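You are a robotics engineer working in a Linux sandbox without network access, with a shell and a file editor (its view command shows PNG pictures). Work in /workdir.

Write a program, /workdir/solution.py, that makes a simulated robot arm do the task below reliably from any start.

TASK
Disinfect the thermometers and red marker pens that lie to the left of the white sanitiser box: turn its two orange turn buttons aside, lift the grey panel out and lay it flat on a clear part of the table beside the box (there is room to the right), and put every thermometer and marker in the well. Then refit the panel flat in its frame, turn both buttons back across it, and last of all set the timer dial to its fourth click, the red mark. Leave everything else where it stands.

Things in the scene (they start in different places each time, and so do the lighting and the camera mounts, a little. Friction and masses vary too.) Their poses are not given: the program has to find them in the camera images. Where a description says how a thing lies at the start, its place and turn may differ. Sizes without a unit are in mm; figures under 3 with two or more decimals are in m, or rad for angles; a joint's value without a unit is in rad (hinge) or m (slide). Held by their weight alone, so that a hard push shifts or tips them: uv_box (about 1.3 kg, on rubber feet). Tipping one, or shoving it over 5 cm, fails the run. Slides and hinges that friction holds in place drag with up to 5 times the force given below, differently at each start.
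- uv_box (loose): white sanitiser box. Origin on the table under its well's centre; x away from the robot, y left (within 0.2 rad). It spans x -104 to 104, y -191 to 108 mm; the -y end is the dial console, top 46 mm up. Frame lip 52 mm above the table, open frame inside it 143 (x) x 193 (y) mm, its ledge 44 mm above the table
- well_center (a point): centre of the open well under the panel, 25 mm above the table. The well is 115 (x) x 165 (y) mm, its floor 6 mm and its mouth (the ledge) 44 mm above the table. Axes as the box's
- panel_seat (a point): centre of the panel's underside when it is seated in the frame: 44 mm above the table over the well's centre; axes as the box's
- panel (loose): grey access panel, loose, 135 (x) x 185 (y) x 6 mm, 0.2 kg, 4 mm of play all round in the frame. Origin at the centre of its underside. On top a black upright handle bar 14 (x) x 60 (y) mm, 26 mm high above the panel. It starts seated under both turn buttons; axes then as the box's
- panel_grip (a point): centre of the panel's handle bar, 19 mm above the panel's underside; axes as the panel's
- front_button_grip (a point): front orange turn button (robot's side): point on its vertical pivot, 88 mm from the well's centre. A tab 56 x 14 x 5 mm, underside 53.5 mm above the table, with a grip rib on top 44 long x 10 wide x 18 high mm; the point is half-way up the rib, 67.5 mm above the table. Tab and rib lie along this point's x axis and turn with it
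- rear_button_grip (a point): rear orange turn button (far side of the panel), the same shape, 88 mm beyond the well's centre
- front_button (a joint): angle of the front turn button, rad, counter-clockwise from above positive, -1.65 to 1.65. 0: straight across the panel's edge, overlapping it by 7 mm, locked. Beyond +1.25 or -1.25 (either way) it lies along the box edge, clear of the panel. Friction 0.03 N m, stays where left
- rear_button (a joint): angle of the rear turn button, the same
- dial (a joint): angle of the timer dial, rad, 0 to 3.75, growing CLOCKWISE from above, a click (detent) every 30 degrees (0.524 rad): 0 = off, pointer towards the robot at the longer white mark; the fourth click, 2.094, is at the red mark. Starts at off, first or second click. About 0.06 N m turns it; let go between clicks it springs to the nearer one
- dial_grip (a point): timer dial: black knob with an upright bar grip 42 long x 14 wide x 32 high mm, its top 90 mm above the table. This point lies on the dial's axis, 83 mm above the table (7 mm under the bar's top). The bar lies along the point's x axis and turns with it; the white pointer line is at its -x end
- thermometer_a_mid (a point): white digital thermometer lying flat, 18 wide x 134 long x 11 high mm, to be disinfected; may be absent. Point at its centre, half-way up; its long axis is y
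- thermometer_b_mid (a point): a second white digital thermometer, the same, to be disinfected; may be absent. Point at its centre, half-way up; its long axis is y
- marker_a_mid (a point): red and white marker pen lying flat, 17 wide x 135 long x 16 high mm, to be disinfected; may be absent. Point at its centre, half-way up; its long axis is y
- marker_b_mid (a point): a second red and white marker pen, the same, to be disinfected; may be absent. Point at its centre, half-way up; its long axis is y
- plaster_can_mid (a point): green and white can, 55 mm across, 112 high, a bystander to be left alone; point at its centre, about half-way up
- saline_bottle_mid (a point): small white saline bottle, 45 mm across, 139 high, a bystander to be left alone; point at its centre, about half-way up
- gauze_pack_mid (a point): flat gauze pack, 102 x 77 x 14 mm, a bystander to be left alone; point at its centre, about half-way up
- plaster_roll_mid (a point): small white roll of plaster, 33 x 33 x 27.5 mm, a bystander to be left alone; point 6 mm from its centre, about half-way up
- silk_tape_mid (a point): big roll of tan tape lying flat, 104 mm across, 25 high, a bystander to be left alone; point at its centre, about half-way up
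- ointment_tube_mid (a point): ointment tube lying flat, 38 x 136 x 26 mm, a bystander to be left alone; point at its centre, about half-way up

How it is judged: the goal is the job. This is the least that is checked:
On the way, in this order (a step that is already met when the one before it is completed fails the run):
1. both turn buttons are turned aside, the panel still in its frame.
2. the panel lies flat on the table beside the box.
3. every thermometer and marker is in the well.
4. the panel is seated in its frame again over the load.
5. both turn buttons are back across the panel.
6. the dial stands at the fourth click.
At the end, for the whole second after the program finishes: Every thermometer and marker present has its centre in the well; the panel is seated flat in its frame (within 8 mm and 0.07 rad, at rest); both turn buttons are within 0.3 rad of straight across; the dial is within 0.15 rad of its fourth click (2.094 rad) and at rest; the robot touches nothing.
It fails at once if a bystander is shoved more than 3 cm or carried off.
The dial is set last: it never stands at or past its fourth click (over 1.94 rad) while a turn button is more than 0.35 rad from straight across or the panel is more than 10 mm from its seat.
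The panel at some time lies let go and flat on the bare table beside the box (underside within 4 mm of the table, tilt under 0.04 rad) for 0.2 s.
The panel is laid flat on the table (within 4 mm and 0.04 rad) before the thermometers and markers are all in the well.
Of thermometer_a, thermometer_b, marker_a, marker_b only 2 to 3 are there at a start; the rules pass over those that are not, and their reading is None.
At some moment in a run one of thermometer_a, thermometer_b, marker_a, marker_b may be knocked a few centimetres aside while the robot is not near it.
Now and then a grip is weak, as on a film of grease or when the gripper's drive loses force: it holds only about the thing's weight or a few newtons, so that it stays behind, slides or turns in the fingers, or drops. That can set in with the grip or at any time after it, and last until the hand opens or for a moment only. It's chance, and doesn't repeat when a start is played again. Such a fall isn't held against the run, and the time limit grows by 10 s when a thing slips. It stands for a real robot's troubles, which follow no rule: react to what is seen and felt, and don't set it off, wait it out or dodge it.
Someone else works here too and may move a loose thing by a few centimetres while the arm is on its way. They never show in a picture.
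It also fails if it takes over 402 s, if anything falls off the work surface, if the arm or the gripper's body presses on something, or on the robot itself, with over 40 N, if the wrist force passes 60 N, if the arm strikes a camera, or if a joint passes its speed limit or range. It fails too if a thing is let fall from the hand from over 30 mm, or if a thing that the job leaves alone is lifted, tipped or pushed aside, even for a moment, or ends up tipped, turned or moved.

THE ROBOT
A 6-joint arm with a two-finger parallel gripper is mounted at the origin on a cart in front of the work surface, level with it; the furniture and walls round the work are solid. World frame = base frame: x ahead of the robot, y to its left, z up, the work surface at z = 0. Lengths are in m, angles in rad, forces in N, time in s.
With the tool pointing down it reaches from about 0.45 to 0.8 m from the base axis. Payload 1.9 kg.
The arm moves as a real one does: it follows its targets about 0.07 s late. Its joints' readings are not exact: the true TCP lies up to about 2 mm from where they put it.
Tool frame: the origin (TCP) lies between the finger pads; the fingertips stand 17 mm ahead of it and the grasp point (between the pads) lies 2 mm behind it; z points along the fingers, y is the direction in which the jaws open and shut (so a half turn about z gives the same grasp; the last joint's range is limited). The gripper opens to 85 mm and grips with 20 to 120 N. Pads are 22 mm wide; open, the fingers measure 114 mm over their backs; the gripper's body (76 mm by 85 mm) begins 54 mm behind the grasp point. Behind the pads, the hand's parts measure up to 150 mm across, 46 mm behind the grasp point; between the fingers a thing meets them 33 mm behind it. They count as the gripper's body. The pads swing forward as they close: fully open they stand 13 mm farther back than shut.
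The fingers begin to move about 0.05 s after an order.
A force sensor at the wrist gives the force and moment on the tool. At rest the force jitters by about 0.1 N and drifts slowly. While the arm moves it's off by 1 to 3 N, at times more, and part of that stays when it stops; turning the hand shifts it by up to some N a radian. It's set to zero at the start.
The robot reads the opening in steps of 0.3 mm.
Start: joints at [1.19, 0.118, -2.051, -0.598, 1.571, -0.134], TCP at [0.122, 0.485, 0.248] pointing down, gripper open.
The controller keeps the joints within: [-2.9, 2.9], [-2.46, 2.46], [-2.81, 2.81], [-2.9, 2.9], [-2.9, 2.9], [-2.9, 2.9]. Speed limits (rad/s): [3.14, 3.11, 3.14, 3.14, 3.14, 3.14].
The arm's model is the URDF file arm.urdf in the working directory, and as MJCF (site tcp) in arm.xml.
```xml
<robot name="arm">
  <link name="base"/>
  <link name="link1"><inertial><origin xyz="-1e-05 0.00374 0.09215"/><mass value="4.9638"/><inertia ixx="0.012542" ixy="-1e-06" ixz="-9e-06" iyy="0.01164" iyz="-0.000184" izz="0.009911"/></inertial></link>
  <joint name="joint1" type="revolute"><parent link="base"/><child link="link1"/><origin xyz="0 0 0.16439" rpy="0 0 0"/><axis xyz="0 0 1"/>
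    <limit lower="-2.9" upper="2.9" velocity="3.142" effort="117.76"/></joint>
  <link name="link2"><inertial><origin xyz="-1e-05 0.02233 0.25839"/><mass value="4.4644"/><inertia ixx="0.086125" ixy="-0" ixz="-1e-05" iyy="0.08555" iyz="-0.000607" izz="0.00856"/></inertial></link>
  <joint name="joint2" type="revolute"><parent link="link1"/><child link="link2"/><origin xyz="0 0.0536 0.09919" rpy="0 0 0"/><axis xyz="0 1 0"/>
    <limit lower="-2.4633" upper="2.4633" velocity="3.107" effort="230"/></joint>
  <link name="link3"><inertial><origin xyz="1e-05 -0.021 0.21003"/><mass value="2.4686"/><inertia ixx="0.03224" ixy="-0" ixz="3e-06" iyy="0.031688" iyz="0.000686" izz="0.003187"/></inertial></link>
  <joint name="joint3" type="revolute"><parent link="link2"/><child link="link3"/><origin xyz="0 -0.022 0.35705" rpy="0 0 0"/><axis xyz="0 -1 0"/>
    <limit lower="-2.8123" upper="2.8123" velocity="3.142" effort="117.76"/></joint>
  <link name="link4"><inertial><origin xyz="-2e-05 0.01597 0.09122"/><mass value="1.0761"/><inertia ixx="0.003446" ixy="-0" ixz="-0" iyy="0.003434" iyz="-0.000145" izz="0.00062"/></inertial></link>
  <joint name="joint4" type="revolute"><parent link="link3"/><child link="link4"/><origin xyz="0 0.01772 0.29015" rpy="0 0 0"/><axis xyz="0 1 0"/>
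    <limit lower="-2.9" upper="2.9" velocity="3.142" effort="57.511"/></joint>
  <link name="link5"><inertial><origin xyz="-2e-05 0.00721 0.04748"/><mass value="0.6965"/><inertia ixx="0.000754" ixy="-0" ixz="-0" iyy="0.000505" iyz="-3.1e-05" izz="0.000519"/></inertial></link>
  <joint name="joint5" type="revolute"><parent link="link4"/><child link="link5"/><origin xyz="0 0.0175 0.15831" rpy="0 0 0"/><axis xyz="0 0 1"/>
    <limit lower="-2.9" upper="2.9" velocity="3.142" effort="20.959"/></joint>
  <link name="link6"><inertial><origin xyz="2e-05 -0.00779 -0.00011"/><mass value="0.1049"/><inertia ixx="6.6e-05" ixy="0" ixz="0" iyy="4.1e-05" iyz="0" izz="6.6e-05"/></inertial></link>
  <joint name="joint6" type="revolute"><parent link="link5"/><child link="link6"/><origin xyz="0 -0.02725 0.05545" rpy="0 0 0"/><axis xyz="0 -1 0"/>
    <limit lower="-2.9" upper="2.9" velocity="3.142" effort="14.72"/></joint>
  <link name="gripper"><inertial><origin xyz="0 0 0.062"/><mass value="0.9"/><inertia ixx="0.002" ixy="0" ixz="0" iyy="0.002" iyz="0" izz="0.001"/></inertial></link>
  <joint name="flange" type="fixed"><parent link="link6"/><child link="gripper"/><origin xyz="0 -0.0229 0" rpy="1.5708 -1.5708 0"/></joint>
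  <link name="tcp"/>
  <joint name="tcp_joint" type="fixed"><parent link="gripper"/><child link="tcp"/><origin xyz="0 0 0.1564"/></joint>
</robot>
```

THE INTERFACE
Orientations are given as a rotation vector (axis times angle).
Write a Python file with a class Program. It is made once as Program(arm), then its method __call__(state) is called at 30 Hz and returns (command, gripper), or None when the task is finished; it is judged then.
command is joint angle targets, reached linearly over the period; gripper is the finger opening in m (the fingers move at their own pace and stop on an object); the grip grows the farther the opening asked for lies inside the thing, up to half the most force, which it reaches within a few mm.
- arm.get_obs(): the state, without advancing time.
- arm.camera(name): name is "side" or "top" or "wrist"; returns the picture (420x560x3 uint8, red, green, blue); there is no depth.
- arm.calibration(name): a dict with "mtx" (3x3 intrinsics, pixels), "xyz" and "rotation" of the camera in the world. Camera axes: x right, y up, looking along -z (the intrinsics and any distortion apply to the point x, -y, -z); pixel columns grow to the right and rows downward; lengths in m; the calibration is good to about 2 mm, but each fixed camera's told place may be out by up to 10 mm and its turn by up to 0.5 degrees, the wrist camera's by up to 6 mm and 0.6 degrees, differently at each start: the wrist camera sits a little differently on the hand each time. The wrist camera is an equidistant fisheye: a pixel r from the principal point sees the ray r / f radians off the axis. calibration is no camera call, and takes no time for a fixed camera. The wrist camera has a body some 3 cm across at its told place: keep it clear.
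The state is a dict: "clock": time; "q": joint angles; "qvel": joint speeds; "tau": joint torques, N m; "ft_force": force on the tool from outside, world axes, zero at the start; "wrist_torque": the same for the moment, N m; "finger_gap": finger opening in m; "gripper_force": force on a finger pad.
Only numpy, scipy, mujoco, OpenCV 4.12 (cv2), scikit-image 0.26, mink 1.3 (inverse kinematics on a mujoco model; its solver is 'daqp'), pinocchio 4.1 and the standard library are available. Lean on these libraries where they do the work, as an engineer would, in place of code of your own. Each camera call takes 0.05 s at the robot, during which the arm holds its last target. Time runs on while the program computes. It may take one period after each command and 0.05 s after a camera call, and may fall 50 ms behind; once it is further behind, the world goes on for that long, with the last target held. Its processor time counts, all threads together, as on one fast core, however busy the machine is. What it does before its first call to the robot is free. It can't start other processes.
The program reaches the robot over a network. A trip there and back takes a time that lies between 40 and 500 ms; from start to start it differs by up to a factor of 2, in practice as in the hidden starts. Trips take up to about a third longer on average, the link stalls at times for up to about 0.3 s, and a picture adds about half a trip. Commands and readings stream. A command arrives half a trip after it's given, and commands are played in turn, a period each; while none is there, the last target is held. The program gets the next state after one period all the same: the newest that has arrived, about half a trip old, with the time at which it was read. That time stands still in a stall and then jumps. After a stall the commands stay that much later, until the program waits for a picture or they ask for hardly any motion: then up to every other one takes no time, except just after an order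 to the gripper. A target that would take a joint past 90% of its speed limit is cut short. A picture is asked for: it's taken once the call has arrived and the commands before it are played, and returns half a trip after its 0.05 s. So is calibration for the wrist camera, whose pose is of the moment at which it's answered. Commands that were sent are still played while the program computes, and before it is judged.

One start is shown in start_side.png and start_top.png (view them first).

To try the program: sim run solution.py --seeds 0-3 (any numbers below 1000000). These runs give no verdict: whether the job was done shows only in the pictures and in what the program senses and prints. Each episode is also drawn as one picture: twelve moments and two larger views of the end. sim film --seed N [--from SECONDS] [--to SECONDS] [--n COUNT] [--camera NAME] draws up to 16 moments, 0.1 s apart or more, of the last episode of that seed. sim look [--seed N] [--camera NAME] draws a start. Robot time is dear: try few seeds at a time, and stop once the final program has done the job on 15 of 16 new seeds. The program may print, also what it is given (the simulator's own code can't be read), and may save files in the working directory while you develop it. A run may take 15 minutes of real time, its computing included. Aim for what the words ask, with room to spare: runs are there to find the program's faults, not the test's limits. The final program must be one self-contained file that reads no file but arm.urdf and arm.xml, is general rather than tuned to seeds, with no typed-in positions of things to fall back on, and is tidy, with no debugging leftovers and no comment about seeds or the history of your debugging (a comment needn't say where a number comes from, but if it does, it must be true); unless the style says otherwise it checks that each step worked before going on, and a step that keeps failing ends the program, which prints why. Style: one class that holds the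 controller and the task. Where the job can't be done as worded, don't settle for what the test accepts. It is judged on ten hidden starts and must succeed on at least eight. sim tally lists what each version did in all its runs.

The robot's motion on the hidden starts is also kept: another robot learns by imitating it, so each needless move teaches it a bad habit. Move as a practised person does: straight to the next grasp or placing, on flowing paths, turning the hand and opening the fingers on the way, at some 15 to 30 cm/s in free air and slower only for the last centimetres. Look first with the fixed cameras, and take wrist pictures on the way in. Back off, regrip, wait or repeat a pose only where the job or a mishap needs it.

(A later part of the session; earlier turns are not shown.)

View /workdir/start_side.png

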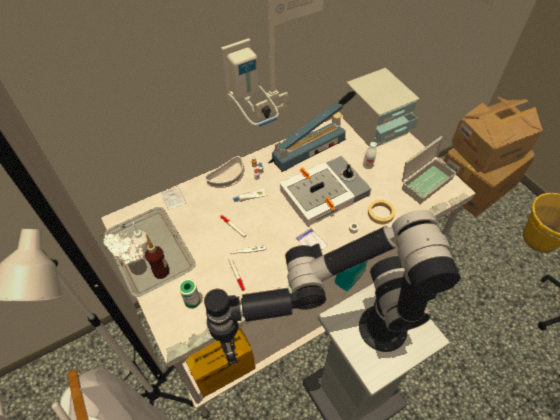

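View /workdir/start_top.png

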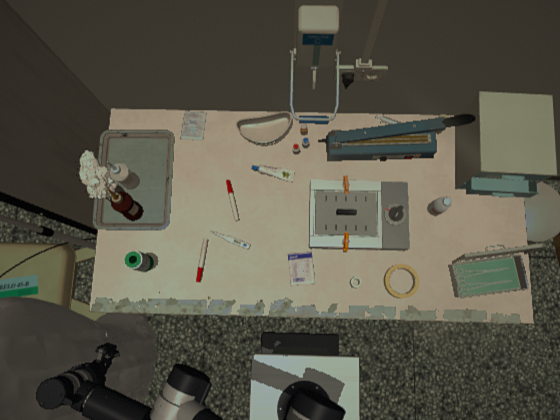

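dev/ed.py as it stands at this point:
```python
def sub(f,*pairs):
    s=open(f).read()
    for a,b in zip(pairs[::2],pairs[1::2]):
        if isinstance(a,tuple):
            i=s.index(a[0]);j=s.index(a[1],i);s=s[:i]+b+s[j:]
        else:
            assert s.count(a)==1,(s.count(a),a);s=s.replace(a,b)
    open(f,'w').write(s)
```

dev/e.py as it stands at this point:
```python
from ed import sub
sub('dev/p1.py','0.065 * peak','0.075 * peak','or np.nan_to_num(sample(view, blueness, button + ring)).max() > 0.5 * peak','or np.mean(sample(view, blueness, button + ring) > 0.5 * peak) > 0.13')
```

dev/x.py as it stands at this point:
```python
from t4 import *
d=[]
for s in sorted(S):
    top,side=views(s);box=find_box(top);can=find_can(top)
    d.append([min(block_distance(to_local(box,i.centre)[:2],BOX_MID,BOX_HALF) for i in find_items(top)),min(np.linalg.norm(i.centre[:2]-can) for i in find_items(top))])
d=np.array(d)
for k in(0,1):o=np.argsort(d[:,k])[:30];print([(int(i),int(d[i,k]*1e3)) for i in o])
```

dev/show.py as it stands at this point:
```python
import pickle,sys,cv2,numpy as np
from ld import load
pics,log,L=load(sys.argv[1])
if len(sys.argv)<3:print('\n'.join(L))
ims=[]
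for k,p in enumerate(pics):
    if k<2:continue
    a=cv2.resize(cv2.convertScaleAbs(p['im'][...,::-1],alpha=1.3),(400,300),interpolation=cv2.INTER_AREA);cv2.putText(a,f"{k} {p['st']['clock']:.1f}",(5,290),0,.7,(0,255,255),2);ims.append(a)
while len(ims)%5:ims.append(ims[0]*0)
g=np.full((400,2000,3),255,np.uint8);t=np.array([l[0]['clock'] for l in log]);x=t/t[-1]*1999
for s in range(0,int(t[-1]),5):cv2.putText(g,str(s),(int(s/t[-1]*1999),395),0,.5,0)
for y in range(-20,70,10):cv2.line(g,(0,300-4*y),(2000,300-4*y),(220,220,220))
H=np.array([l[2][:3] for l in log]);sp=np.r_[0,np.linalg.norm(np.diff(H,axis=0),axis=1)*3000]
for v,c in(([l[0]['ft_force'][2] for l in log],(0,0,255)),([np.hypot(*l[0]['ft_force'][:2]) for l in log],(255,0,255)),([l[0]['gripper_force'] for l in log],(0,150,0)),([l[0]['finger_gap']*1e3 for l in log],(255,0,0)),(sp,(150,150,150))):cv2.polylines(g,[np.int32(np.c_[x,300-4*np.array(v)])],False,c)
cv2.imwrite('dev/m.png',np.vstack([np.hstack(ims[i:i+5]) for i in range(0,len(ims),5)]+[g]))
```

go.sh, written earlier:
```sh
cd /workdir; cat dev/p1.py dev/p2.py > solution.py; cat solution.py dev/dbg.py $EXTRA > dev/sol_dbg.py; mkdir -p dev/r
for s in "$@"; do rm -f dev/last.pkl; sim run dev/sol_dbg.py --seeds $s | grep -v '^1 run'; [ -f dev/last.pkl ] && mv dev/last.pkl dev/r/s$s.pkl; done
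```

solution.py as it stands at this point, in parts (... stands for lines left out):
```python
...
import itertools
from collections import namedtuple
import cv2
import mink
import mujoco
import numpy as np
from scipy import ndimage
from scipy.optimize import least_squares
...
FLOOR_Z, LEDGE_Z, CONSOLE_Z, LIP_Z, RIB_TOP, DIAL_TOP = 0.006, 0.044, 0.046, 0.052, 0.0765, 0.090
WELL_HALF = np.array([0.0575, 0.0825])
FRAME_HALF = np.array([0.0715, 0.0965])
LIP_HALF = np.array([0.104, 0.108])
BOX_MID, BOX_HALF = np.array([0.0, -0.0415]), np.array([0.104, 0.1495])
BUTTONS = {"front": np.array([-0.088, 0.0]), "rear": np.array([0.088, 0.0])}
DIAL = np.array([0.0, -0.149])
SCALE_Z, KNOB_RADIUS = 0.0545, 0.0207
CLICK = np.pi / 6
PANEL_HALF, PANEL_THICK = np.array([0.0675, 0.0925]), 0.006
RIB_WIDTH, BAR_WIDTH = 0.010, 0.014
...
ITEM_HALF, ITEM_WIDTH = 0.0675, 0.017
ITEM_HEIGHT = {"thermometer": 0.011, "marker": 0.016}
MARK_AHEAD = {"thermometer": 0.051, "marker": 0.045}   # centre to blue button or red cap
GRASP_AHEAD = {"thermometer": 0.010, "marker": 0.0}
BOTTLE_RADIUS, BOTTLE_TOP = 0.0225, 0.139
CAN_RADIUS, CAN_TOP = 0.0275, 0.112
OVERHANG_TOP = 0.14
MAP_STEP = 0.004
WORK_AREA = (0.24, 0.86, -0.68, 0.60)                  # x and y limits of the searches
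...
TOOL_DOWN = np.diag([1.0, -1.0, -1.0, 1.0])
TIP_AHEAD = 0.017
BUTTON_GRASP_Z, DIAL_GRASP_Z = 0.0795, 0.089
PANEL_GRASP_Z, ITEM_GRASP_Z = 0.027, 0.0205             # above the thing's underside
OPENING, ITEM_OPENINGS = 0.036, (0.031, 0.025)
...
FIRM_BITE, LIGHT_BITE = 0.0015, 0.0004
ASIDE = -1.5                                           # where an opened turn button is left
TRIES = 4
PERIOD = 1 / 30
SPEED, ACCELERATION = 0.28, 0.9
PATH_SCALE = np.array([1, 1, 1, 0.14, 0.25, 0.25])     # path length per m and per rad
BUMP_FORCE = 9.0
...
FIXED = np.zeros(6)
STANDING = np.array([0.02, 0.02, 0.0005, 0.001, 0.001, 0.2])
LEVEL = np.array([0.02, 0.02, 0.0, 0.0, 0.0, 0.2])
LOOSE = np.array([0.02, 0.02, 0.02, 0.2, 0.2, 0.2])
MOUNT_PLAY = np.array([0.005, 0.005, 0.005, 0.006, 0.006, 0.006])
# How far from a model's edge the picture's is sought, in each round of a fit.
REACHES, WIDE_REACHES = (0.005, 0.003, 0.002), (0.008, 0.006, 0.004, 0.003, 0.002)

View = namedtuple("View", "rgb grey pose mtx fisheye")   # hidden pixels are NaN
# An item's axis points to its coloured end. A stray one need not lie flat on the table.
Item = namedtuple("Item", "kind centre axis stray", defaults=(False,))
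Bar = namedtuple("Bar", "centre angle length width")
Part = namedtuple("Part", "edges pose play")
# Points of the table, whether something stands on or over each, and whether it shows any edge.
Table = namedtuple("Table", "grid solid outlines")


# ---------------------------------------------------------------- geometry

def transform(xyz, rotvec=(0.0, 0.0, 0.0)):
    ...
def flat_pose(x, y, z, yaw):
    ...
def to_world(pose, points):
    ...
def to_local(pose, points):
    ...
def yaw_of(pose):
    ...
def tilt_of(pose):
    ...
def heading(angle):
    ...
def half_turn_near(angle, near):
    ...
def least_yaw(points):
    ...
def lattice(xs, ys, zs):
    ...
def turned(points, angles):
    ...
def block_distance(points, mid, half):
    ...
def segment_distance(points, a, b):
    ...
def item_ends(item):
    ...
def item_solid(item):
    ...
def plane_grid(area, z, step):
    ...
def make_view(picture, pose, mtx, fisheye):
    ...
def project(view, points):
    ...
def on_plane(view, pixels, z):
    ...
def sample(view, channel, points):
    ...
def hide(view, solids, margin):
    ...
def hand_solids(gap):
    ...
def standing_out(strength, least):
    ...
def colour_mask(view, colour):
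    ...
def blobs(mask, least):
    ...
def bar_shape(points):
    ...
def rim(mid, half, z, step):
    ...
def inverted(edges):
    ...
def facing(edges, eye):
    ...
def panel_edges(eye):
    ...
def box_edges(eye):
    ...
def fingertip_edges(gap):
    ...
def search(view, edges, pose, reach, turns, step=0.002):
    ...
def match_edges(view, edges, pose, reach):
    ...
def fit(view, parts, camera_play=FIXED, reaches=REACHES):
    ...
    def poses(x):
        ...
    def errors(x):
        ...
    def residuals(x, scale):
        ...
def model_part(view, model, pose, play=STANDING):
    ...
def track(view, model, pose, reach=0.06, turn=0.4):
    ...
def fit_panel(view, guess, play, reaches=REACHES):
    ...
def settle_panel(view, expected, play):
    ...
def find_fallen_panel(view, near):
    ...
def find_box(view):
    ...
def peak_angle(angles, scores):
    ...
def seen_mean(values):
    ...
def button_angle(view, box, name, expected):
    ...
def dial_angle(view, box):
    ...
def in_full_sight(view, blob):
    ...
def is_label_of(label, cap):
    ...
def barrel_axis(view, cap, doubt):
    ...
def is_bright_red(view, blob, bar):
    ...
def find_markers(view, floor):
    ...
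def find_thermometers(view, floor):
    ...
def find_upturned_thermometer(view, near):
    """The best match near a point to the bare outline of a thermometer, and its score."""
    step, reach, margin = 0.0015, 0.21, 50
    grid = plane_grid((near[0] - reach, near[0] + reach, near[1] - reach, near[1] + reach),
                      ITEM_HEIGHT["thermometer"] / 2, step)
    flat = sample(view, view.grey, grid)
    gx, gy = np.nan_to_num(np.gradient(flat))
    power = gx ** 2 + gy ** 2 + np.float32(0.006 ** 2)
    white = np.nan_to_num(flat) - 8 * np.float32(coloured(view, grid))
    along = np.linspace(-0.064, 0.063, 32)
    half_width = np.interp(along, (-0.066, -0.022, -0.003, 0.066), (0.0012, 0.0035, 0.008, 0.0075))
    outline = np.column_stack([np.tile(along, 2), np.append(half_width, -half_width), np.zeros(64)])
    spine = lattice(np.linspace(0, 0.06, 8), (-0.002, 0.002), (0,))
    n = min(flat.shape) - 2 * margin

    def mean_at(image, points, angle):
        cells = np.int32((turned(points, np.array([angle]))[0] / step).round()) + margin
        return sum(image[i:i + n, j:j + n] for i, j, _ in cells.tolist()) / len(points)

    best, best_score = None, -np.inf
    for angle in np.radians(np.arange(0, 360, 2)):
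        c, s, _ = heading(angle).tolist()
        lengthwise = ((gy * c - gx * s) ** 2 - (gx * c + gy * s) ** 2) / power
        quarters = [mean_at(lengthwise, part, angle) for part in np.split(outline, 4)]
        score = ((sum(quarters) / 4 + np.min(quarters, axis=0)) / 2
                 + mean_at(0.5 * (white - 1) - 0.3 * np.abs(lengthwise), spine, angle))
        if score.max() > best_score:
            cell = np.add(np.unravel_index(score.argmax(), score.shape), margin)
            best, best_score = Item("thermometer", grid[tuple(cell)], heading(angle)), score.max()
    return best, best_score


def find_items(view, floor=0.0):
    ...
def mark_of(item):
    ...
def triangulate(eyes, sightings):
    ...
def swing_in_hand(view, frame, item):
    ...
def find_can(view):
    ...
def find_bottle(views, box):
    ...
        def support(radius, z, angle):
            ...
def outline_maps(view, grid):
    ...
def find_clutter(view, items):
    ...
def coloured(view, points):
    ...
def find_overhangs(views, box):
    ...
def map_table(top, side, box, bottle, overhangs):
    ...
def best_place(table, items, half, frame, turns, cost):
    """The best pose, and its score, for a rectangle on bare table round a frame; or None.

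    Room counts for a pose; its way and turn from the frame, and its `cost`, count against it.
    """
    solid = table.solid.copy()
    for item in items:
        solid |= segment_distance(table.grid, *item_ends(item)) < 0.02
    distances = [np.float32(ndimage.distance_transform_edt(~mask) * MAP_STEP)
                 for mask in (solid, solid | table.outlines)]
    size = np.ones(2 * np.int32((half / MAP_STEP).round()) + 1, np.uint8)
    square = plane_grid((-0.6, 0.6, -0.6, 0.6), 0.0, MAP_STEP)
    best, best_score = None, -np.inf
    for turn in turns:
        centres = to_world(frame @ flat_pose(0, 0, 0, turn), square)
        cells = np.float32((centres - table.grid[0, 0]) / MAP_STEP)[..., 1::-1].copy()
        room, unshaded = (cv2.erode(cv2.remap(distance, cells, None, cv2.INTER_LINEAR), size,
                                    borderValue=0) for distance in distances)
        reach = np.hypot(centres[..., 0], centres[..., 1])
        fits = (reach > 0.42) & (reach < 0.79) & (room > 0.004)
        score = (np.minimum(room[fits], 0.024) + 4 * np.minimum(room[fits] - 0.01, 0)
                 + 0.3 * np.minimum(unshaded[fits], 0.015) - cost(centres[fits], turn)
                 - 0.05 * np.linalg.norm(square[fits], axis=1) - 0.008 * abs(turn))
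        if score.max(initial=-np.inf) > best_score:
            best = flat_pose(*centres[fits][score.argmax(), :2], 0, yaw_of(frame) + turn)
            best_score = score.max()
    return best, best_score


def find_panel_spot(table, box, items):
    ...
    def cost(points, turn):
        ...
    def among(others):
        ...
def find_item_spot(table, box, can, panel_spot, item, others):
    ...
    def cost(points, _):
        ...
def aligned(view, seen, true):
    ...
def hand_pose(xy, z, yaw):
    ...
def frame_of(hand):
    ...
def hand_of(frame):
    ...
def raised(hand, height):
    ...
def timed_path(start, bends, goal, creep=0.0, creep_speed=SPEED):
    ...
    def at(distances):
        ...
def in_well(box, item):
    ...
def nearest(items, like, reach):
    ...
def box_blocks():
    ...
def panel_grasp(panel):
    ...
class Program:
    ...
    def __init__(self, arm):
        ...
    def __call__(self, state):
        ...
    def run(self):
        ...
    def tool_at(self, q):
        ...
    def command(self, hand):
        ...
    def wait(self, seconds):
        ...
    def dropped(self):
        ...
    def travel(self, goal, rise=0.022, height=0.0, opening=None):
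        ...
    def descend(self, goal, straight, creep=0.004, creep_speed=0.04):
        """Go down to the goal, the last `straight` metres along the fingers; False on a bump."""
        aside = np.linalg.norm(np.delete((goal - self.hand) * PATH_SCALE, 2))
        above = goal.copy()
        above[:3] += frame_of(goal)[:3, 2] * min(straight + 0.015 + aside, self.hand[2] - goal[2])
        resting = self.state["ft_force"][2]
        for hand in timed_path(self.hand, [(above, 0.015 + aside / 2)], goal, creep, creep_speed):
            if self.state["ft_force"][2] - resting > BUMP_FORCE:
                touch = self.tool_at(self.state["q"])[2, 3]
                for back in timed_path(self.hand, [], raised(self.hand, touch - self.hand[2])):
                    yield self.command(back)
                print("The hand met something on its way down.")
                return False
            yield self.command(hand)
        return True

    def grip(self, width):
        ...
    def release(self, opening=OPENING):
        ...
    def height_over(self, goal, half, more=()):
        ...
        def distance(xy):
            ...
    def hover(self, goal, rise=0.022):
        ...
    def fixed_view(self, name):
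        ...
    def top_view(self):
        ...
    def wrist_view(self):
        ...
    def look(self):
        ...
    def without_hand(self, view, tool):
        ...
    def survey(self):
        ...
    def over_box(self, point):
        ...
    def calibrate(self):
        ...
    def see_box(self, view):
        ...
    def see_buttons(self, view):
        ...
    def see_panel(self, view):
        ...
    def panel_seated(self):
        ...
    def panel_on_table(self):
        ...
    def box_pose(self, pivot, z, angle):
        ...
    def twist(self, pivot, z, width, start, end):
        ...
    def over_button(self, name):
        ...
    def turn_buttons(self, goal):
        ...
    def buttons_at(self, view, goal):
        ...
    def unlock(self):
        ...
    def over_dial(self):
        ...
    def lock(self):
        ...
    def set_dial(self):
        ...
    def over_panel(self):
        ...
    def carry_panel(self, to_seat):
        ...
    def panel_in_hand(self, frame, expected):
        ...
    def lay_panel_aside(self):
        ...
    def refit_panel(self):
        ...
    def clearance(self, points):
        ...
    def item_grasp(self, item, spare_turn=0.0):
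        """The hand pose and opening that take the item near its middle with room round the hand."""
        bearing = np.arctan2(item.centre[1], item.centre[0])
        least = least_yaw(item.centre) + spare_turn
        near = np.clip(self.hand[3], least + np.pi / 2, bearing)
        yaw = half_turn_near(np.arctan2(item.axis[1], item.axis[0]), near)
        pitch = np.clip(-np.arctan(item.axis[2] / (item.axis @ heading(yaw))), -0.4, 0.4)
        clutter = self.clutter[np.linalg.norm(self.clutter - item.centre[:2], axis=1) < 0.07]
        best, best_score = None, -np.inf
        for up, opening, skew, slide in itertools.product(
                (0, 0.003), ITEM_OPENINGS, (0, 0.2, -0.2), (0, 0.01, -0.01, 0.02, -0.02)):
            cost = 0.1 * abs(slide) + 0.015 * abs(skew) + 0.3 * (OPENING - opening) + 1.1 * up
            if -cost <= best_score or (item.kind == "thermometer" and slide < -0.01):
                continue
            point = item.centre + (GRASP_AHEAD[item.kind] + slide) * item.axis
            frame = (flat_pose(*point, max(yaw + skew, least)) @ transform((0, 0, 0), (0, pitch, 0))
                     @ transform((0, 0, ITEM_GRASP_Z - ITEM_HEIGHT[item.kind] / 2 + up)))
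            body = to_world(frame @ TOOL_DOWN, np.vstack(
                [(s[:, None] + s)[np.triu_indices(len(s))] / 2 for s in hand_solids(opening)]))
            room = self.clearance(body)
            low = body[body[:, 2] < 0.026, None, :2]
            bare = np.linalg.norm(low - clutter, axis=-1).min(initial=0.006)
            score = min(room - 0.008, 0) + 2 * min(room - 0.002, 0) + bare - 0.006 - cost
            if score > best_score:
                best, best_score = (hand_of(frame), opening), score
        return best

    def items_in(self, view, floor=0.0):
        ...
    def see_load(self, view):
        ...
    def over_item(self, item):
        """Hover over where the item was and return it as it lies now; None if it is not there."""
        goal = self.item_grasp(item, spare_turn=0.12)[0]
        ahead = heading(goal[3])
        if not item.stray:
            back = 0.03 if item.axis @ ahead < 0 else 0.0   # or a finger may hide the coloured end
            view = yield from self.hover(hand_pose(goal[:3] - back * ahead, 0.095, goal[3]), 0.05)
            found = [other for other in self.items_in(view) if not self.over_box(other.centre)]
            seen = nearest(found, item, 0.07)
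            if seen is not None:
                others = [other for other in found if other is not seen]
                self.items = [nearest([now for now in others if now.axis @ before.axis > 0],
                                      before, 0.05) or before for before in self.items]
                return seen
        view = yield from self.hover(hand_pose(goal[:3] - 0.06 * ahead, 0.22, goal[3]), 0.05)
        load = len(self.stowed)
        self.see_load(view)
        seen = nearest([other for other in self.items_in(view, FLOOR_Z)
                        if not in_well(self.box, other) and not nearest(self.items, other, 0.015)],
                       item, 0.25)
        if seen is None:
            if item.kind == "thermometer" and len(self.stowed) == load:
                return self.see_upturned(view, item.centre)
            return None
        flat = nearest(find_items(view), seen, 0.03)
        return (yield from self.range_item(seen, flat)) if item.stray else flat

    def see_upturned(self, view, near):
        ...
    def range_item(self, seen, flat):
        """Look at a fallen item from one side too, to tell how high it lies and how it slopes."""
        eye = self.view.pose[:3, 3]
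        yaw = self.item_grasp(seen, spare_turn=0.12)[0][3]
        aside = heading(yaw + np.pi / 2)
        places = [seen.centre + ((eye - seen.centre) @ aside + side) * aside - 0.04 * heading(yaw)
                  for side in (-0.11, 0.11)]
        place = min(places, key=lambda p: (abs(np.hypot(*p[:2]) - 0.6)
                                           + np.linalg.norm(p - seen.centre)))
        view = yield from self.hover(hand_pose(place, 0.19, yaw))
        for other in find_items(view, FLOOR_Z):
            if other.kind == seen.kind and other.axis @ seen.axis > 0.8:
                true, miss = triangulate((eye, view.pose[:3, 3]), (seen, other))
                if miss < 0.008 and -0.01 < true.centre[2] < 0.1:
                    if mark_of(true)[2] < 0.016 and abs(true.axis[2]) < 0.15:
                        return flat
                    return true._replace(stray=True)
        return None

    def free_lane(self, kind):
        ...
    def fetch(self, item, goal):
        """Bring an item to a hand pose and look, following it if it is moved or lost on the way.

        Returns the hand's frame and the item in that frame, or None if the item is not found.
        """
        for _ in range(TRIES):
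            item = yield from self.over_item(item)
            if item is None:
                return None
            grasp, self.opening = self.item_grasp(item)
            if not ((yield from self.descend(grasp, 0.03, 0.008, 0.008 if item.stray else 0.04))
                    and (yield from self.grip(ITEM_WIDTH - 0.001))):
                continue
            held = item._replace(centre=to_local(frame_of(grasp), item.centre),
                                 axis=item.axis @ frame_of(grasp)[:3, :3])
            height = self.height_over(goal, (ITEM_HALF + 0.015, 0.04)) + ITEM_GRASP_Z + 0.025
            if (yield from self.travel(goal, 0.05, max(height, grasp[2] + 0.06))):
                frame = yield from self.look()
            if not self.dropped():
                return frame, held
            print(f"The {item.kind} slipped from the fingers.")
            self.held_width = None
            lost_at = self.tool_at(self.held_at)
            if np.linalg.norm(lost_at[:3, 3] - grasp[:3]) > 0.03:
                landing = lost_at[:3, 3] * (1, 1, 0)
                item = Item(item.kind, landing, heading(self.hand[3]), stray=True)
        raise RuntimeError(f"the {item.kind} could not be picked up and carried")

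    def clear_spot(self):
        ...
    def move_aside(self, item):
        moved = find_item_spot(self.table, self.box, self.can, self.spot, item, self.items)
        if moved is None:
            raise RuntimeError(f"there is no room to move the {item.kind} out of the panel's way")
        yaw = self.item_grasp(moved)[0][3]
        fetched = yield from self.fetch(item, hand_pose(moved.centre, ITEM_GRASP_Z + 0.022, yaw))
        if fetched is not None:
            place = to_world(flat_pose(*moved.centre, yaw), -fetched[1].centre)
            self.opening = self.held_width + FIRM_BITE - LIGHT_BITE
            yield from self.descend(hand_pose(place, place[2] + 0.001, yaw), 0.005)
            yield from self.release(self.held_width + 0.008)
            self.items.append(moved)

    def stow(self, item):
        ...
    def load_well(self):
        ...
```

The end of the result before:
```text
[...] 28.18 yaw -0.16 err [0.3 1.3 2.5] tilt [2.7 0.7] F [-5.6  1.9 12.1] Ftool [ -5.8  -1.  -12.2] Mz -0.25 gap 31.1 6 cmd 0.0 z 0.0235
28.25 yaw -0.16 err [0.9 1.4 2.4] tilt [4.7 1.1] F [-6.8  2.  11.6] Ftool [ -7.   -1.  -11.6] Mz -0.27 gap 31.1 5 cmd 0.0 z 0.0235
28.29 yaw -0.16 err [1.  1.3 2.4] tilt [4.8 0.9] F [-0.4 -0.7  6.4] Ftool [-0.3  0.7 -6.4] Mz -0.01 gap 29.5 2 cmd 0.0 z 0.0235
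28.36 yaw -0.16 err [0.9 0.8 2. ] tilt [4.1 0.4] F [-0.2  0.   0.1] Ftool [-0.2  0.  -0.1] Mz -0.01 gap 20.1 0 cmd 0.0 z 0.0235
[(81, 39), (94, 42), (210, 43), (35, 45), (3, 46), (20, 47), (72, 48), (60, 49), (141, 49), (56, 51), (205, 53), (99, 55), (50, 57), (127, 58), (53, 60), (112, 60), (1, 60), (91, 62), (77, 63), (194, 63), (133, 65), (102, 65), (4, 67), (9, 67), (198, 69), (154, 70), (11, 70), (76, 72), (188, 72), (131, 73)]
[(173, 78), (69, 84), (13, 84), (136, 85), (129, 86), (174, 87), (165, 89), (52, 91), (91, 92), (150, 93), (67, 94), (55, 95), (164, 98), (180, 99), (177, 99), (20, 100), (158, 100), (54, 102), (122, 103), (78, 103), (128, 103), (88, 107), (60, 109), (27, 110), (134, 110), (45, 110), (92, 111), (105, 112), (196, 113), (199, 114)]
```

```bash
cd /workdir && cat > dev/e.py <<'E'
from ed import sub
sub('dev/p1.py','Part = namedtuple("Part"','Grasp = namedtuple("Grasp", "hand opening room")\nPart = namedtuple("Part"')
sub('dev/p2.py',('        above = goal.copy()','            if self.state["ft_force"][2] - resting'),'''        length = min(straight + 0.015 + aside, self.hand[2] - goal[2])
        above = goal + np.append(frame_of(goal)[:3, 2] * length, np.zeros(3))
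        radius = np.clip(length - straight, 0.015, 0.015 + aside / 2)
        resting = self.state["ft_force"][2]
        for hand in timed_path(self.hand, [(above, radius)], goal, creep, creep_speed):
''',
'"""The hand pose and opening that take the item near its middle with room round the hand."""','"""A grasp near the item\'s middle with room round the hand, leaning off the box if need be."""'.replace('A grasp near the item\'s middle with room round the hand, leaning off the box if need be.','A grasp near the item\'s middle with room round it; close to the box it leans away.'),
('''        best, best_score = None, -np.inf
        for up''','            room = self.clearance'),'''        away = np.sign((self.box[:3, 3] - item.centre) @ heading(yaw + np.pi / 2))
        bodies = {opening: np.vstack([(s[:, None] + s)[np.triu_indices(len(s))] / 2
                                      for s in hand_solids(opening)]) for opening in ITEM_OPENINGS}
        best, best_score = None, -np.inf
        for roll, opening, skew, slide in itertools.product(
                (0, 0.12, 0.24), ITEM_OPENINGS, (0, 0.2, -0.2), (0, 0.01, -0.01, 0.02, -0.02)):
            up = max((opening / 2 + 0.007) * roll - 0.0015, 0)   # for the lower fingertip
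            cost = (0.1 * abs(slide) + 0.015 * abs(skew) + 0.3 * (OPENING - opening)
                    + 0.005 * roll + up)
            if -cost <= best_score or (item.kind == "thermometer" and slide < -0.01):
                continue
            point = item.centre + (GRASP_AHEAD[item.kind] + slide) * item.axis
            frame = (flat_pose(*point, max(yaw + skew, least))
                     @ transform((0, 0, 0), (away * roll, pitch, 0))
                     @ transform((0, 0, ITEM_GRASP_Z - ITEM_HEIGHT[item.kind] / 2 + up)))
            body = to_world(frame @ TOOL_DOWN, bodies[opening])
''','(hand_of(frame), opening), score','Grasp(hand_of(frame), opening, room), score',
'self.item_grasp(item, spare_turn=0.12)[0]','self.item_grasp(item, spare_turn=0.12).hand','spare_turn=0.12)[0][3]','spare_turn=0.12).hand[3]','(moved)[0][3]','(moved).hand[3]',
('            grasp, self.opening = self','                    and (yield from self.grip(ITEM'),'''            grasp, self.opening, room = self.item_grasp(item)
            creep = (0.008, 0.008) if item.stray else (0.016, 0.02) if room < 0 else (0.008, 0.04)
            if not ((yield from self.descend(grasp, 0.04, *creep))
''')
E
PYTHONPATH=dev python3 dev/e.py; cat dev/p1.py dev/p2.py > solution.py; cat > dev/x.py <<'E'
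import sys,time;sys.path.insert(0,'.');from solution import *
np.set_printoptions(precision=4,suppress=True)
P=Program(None);P.box=flat_pose(.55,0,0,0);P.panel=flat_pose(.55,-.3,0,0);P.hand=hand_pose((.5,.2),.1,0)
P.clutter=lattice(np.arange(.446,.654,.004),(.106,.11),(0,))[:,:2]
for d in(.015,.02,.024,.028,.035,.04,.045,.05,.055,.07):
  for a in (0,.5,1.2):
    if d-.0675*np.sin(a)<.005:continue
    t=time.time();g=P.item_grasp(Item('thermometer',np.array([.6,.108+d,.0055]),heading(np.pi+a)));print(d,a,g.hand,g.opening,round(g.room,4),round(time.time()-t,3))
E
python3 dev/x.py; bash dev/go.sh 94;python3 dev/show.py 94 q
```

View /workdir/dev/m.png

```text
0.015 0 [ 0.59    0.1273  0.0232  0.     -0.24    0.    ] 0.025 -0.0066 0.043
0.02 0 [ 0.59    0.1323  0.0232  0.     -0.24    0.    ] 0.025 -0.0016 0.042
0.024 0 [ 0.58    0.1363  0.0232  0.     -0.24    0.    ] 0.025 0.0024 0.043
0.028 0 [ 0.59    0.1403  0.0232  0.     -0.24    0.    ] 0.025 0.0064 0.038
0.035 0 [ 0.59    0.1475  0.0239  0.     -0.24    0.    ] 0.031 0.0106 0.023
0.04 0 [ 0.59    0.1525  0.0239  0.     -0.24    0.    ] 0.031 0.0113 0.023
0.04 0.5 [ 0.5891  0.1471  0.0239  0.5    -0.2106 -0.1151] 0.031 0.01 0.025
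0.045 0 [ 0.59    0.1575  0.0239  0.     -0.24    0.    ] 0.031 0.0139 0.022
0.045 0.5 [ 0.5891  0.1521  0.0239  0.5    -0.2106 -0.1151] 0.031 0.0108 0.023
0.05 0 [ 0.59    0.1599  0.0216  0.     -0.12    0.    ] 0.031 0.0078 0.011
0.05 0.5 [ 0.5991  0.1597  0.0212  0.5    -0.1053 -0.0575] 0.025 0.0086 0.018
0.055 0 [0.59   0.163  0.0205 0.     0.     0.    ] 0.031 0.0065 0.002
0.055 0.5 [0.6    0.163  0.0205 0.5    0.     0.    ] 0.025 0.0084 0.006
0.07 0 [0.59   0.178  0.0205 0.     0.     0.    ] 0.031 0.0215 0.001
0.07 0.5 [0.5912 0.1732 0.0205 0.5    0.     0.    ] 0.031 0.0159 0.001
0.07 1.2 [0.5964 0.1687 0.0205 1.2    0.     0.    ] 0.031 0.0301 0.001
seed 94: ran (71.67 s, 1.12 s of it while the program computed)
  peaks (forces smoothed over 0.04 s; joint_speed as a share of its limit): {'wrist_N': 19.08, 'joint_speed': 0.55}; upsets: ['thermometer_a was moved 22 mm at 5.2 s', 'thermometer_a knocked at 20.8 s']
  printed:
    Done: 3 items in the well, panel locked, dial at 2.12 rad.
seed 94 drawn, picture: /workdir/pics/film_58_94.png
```

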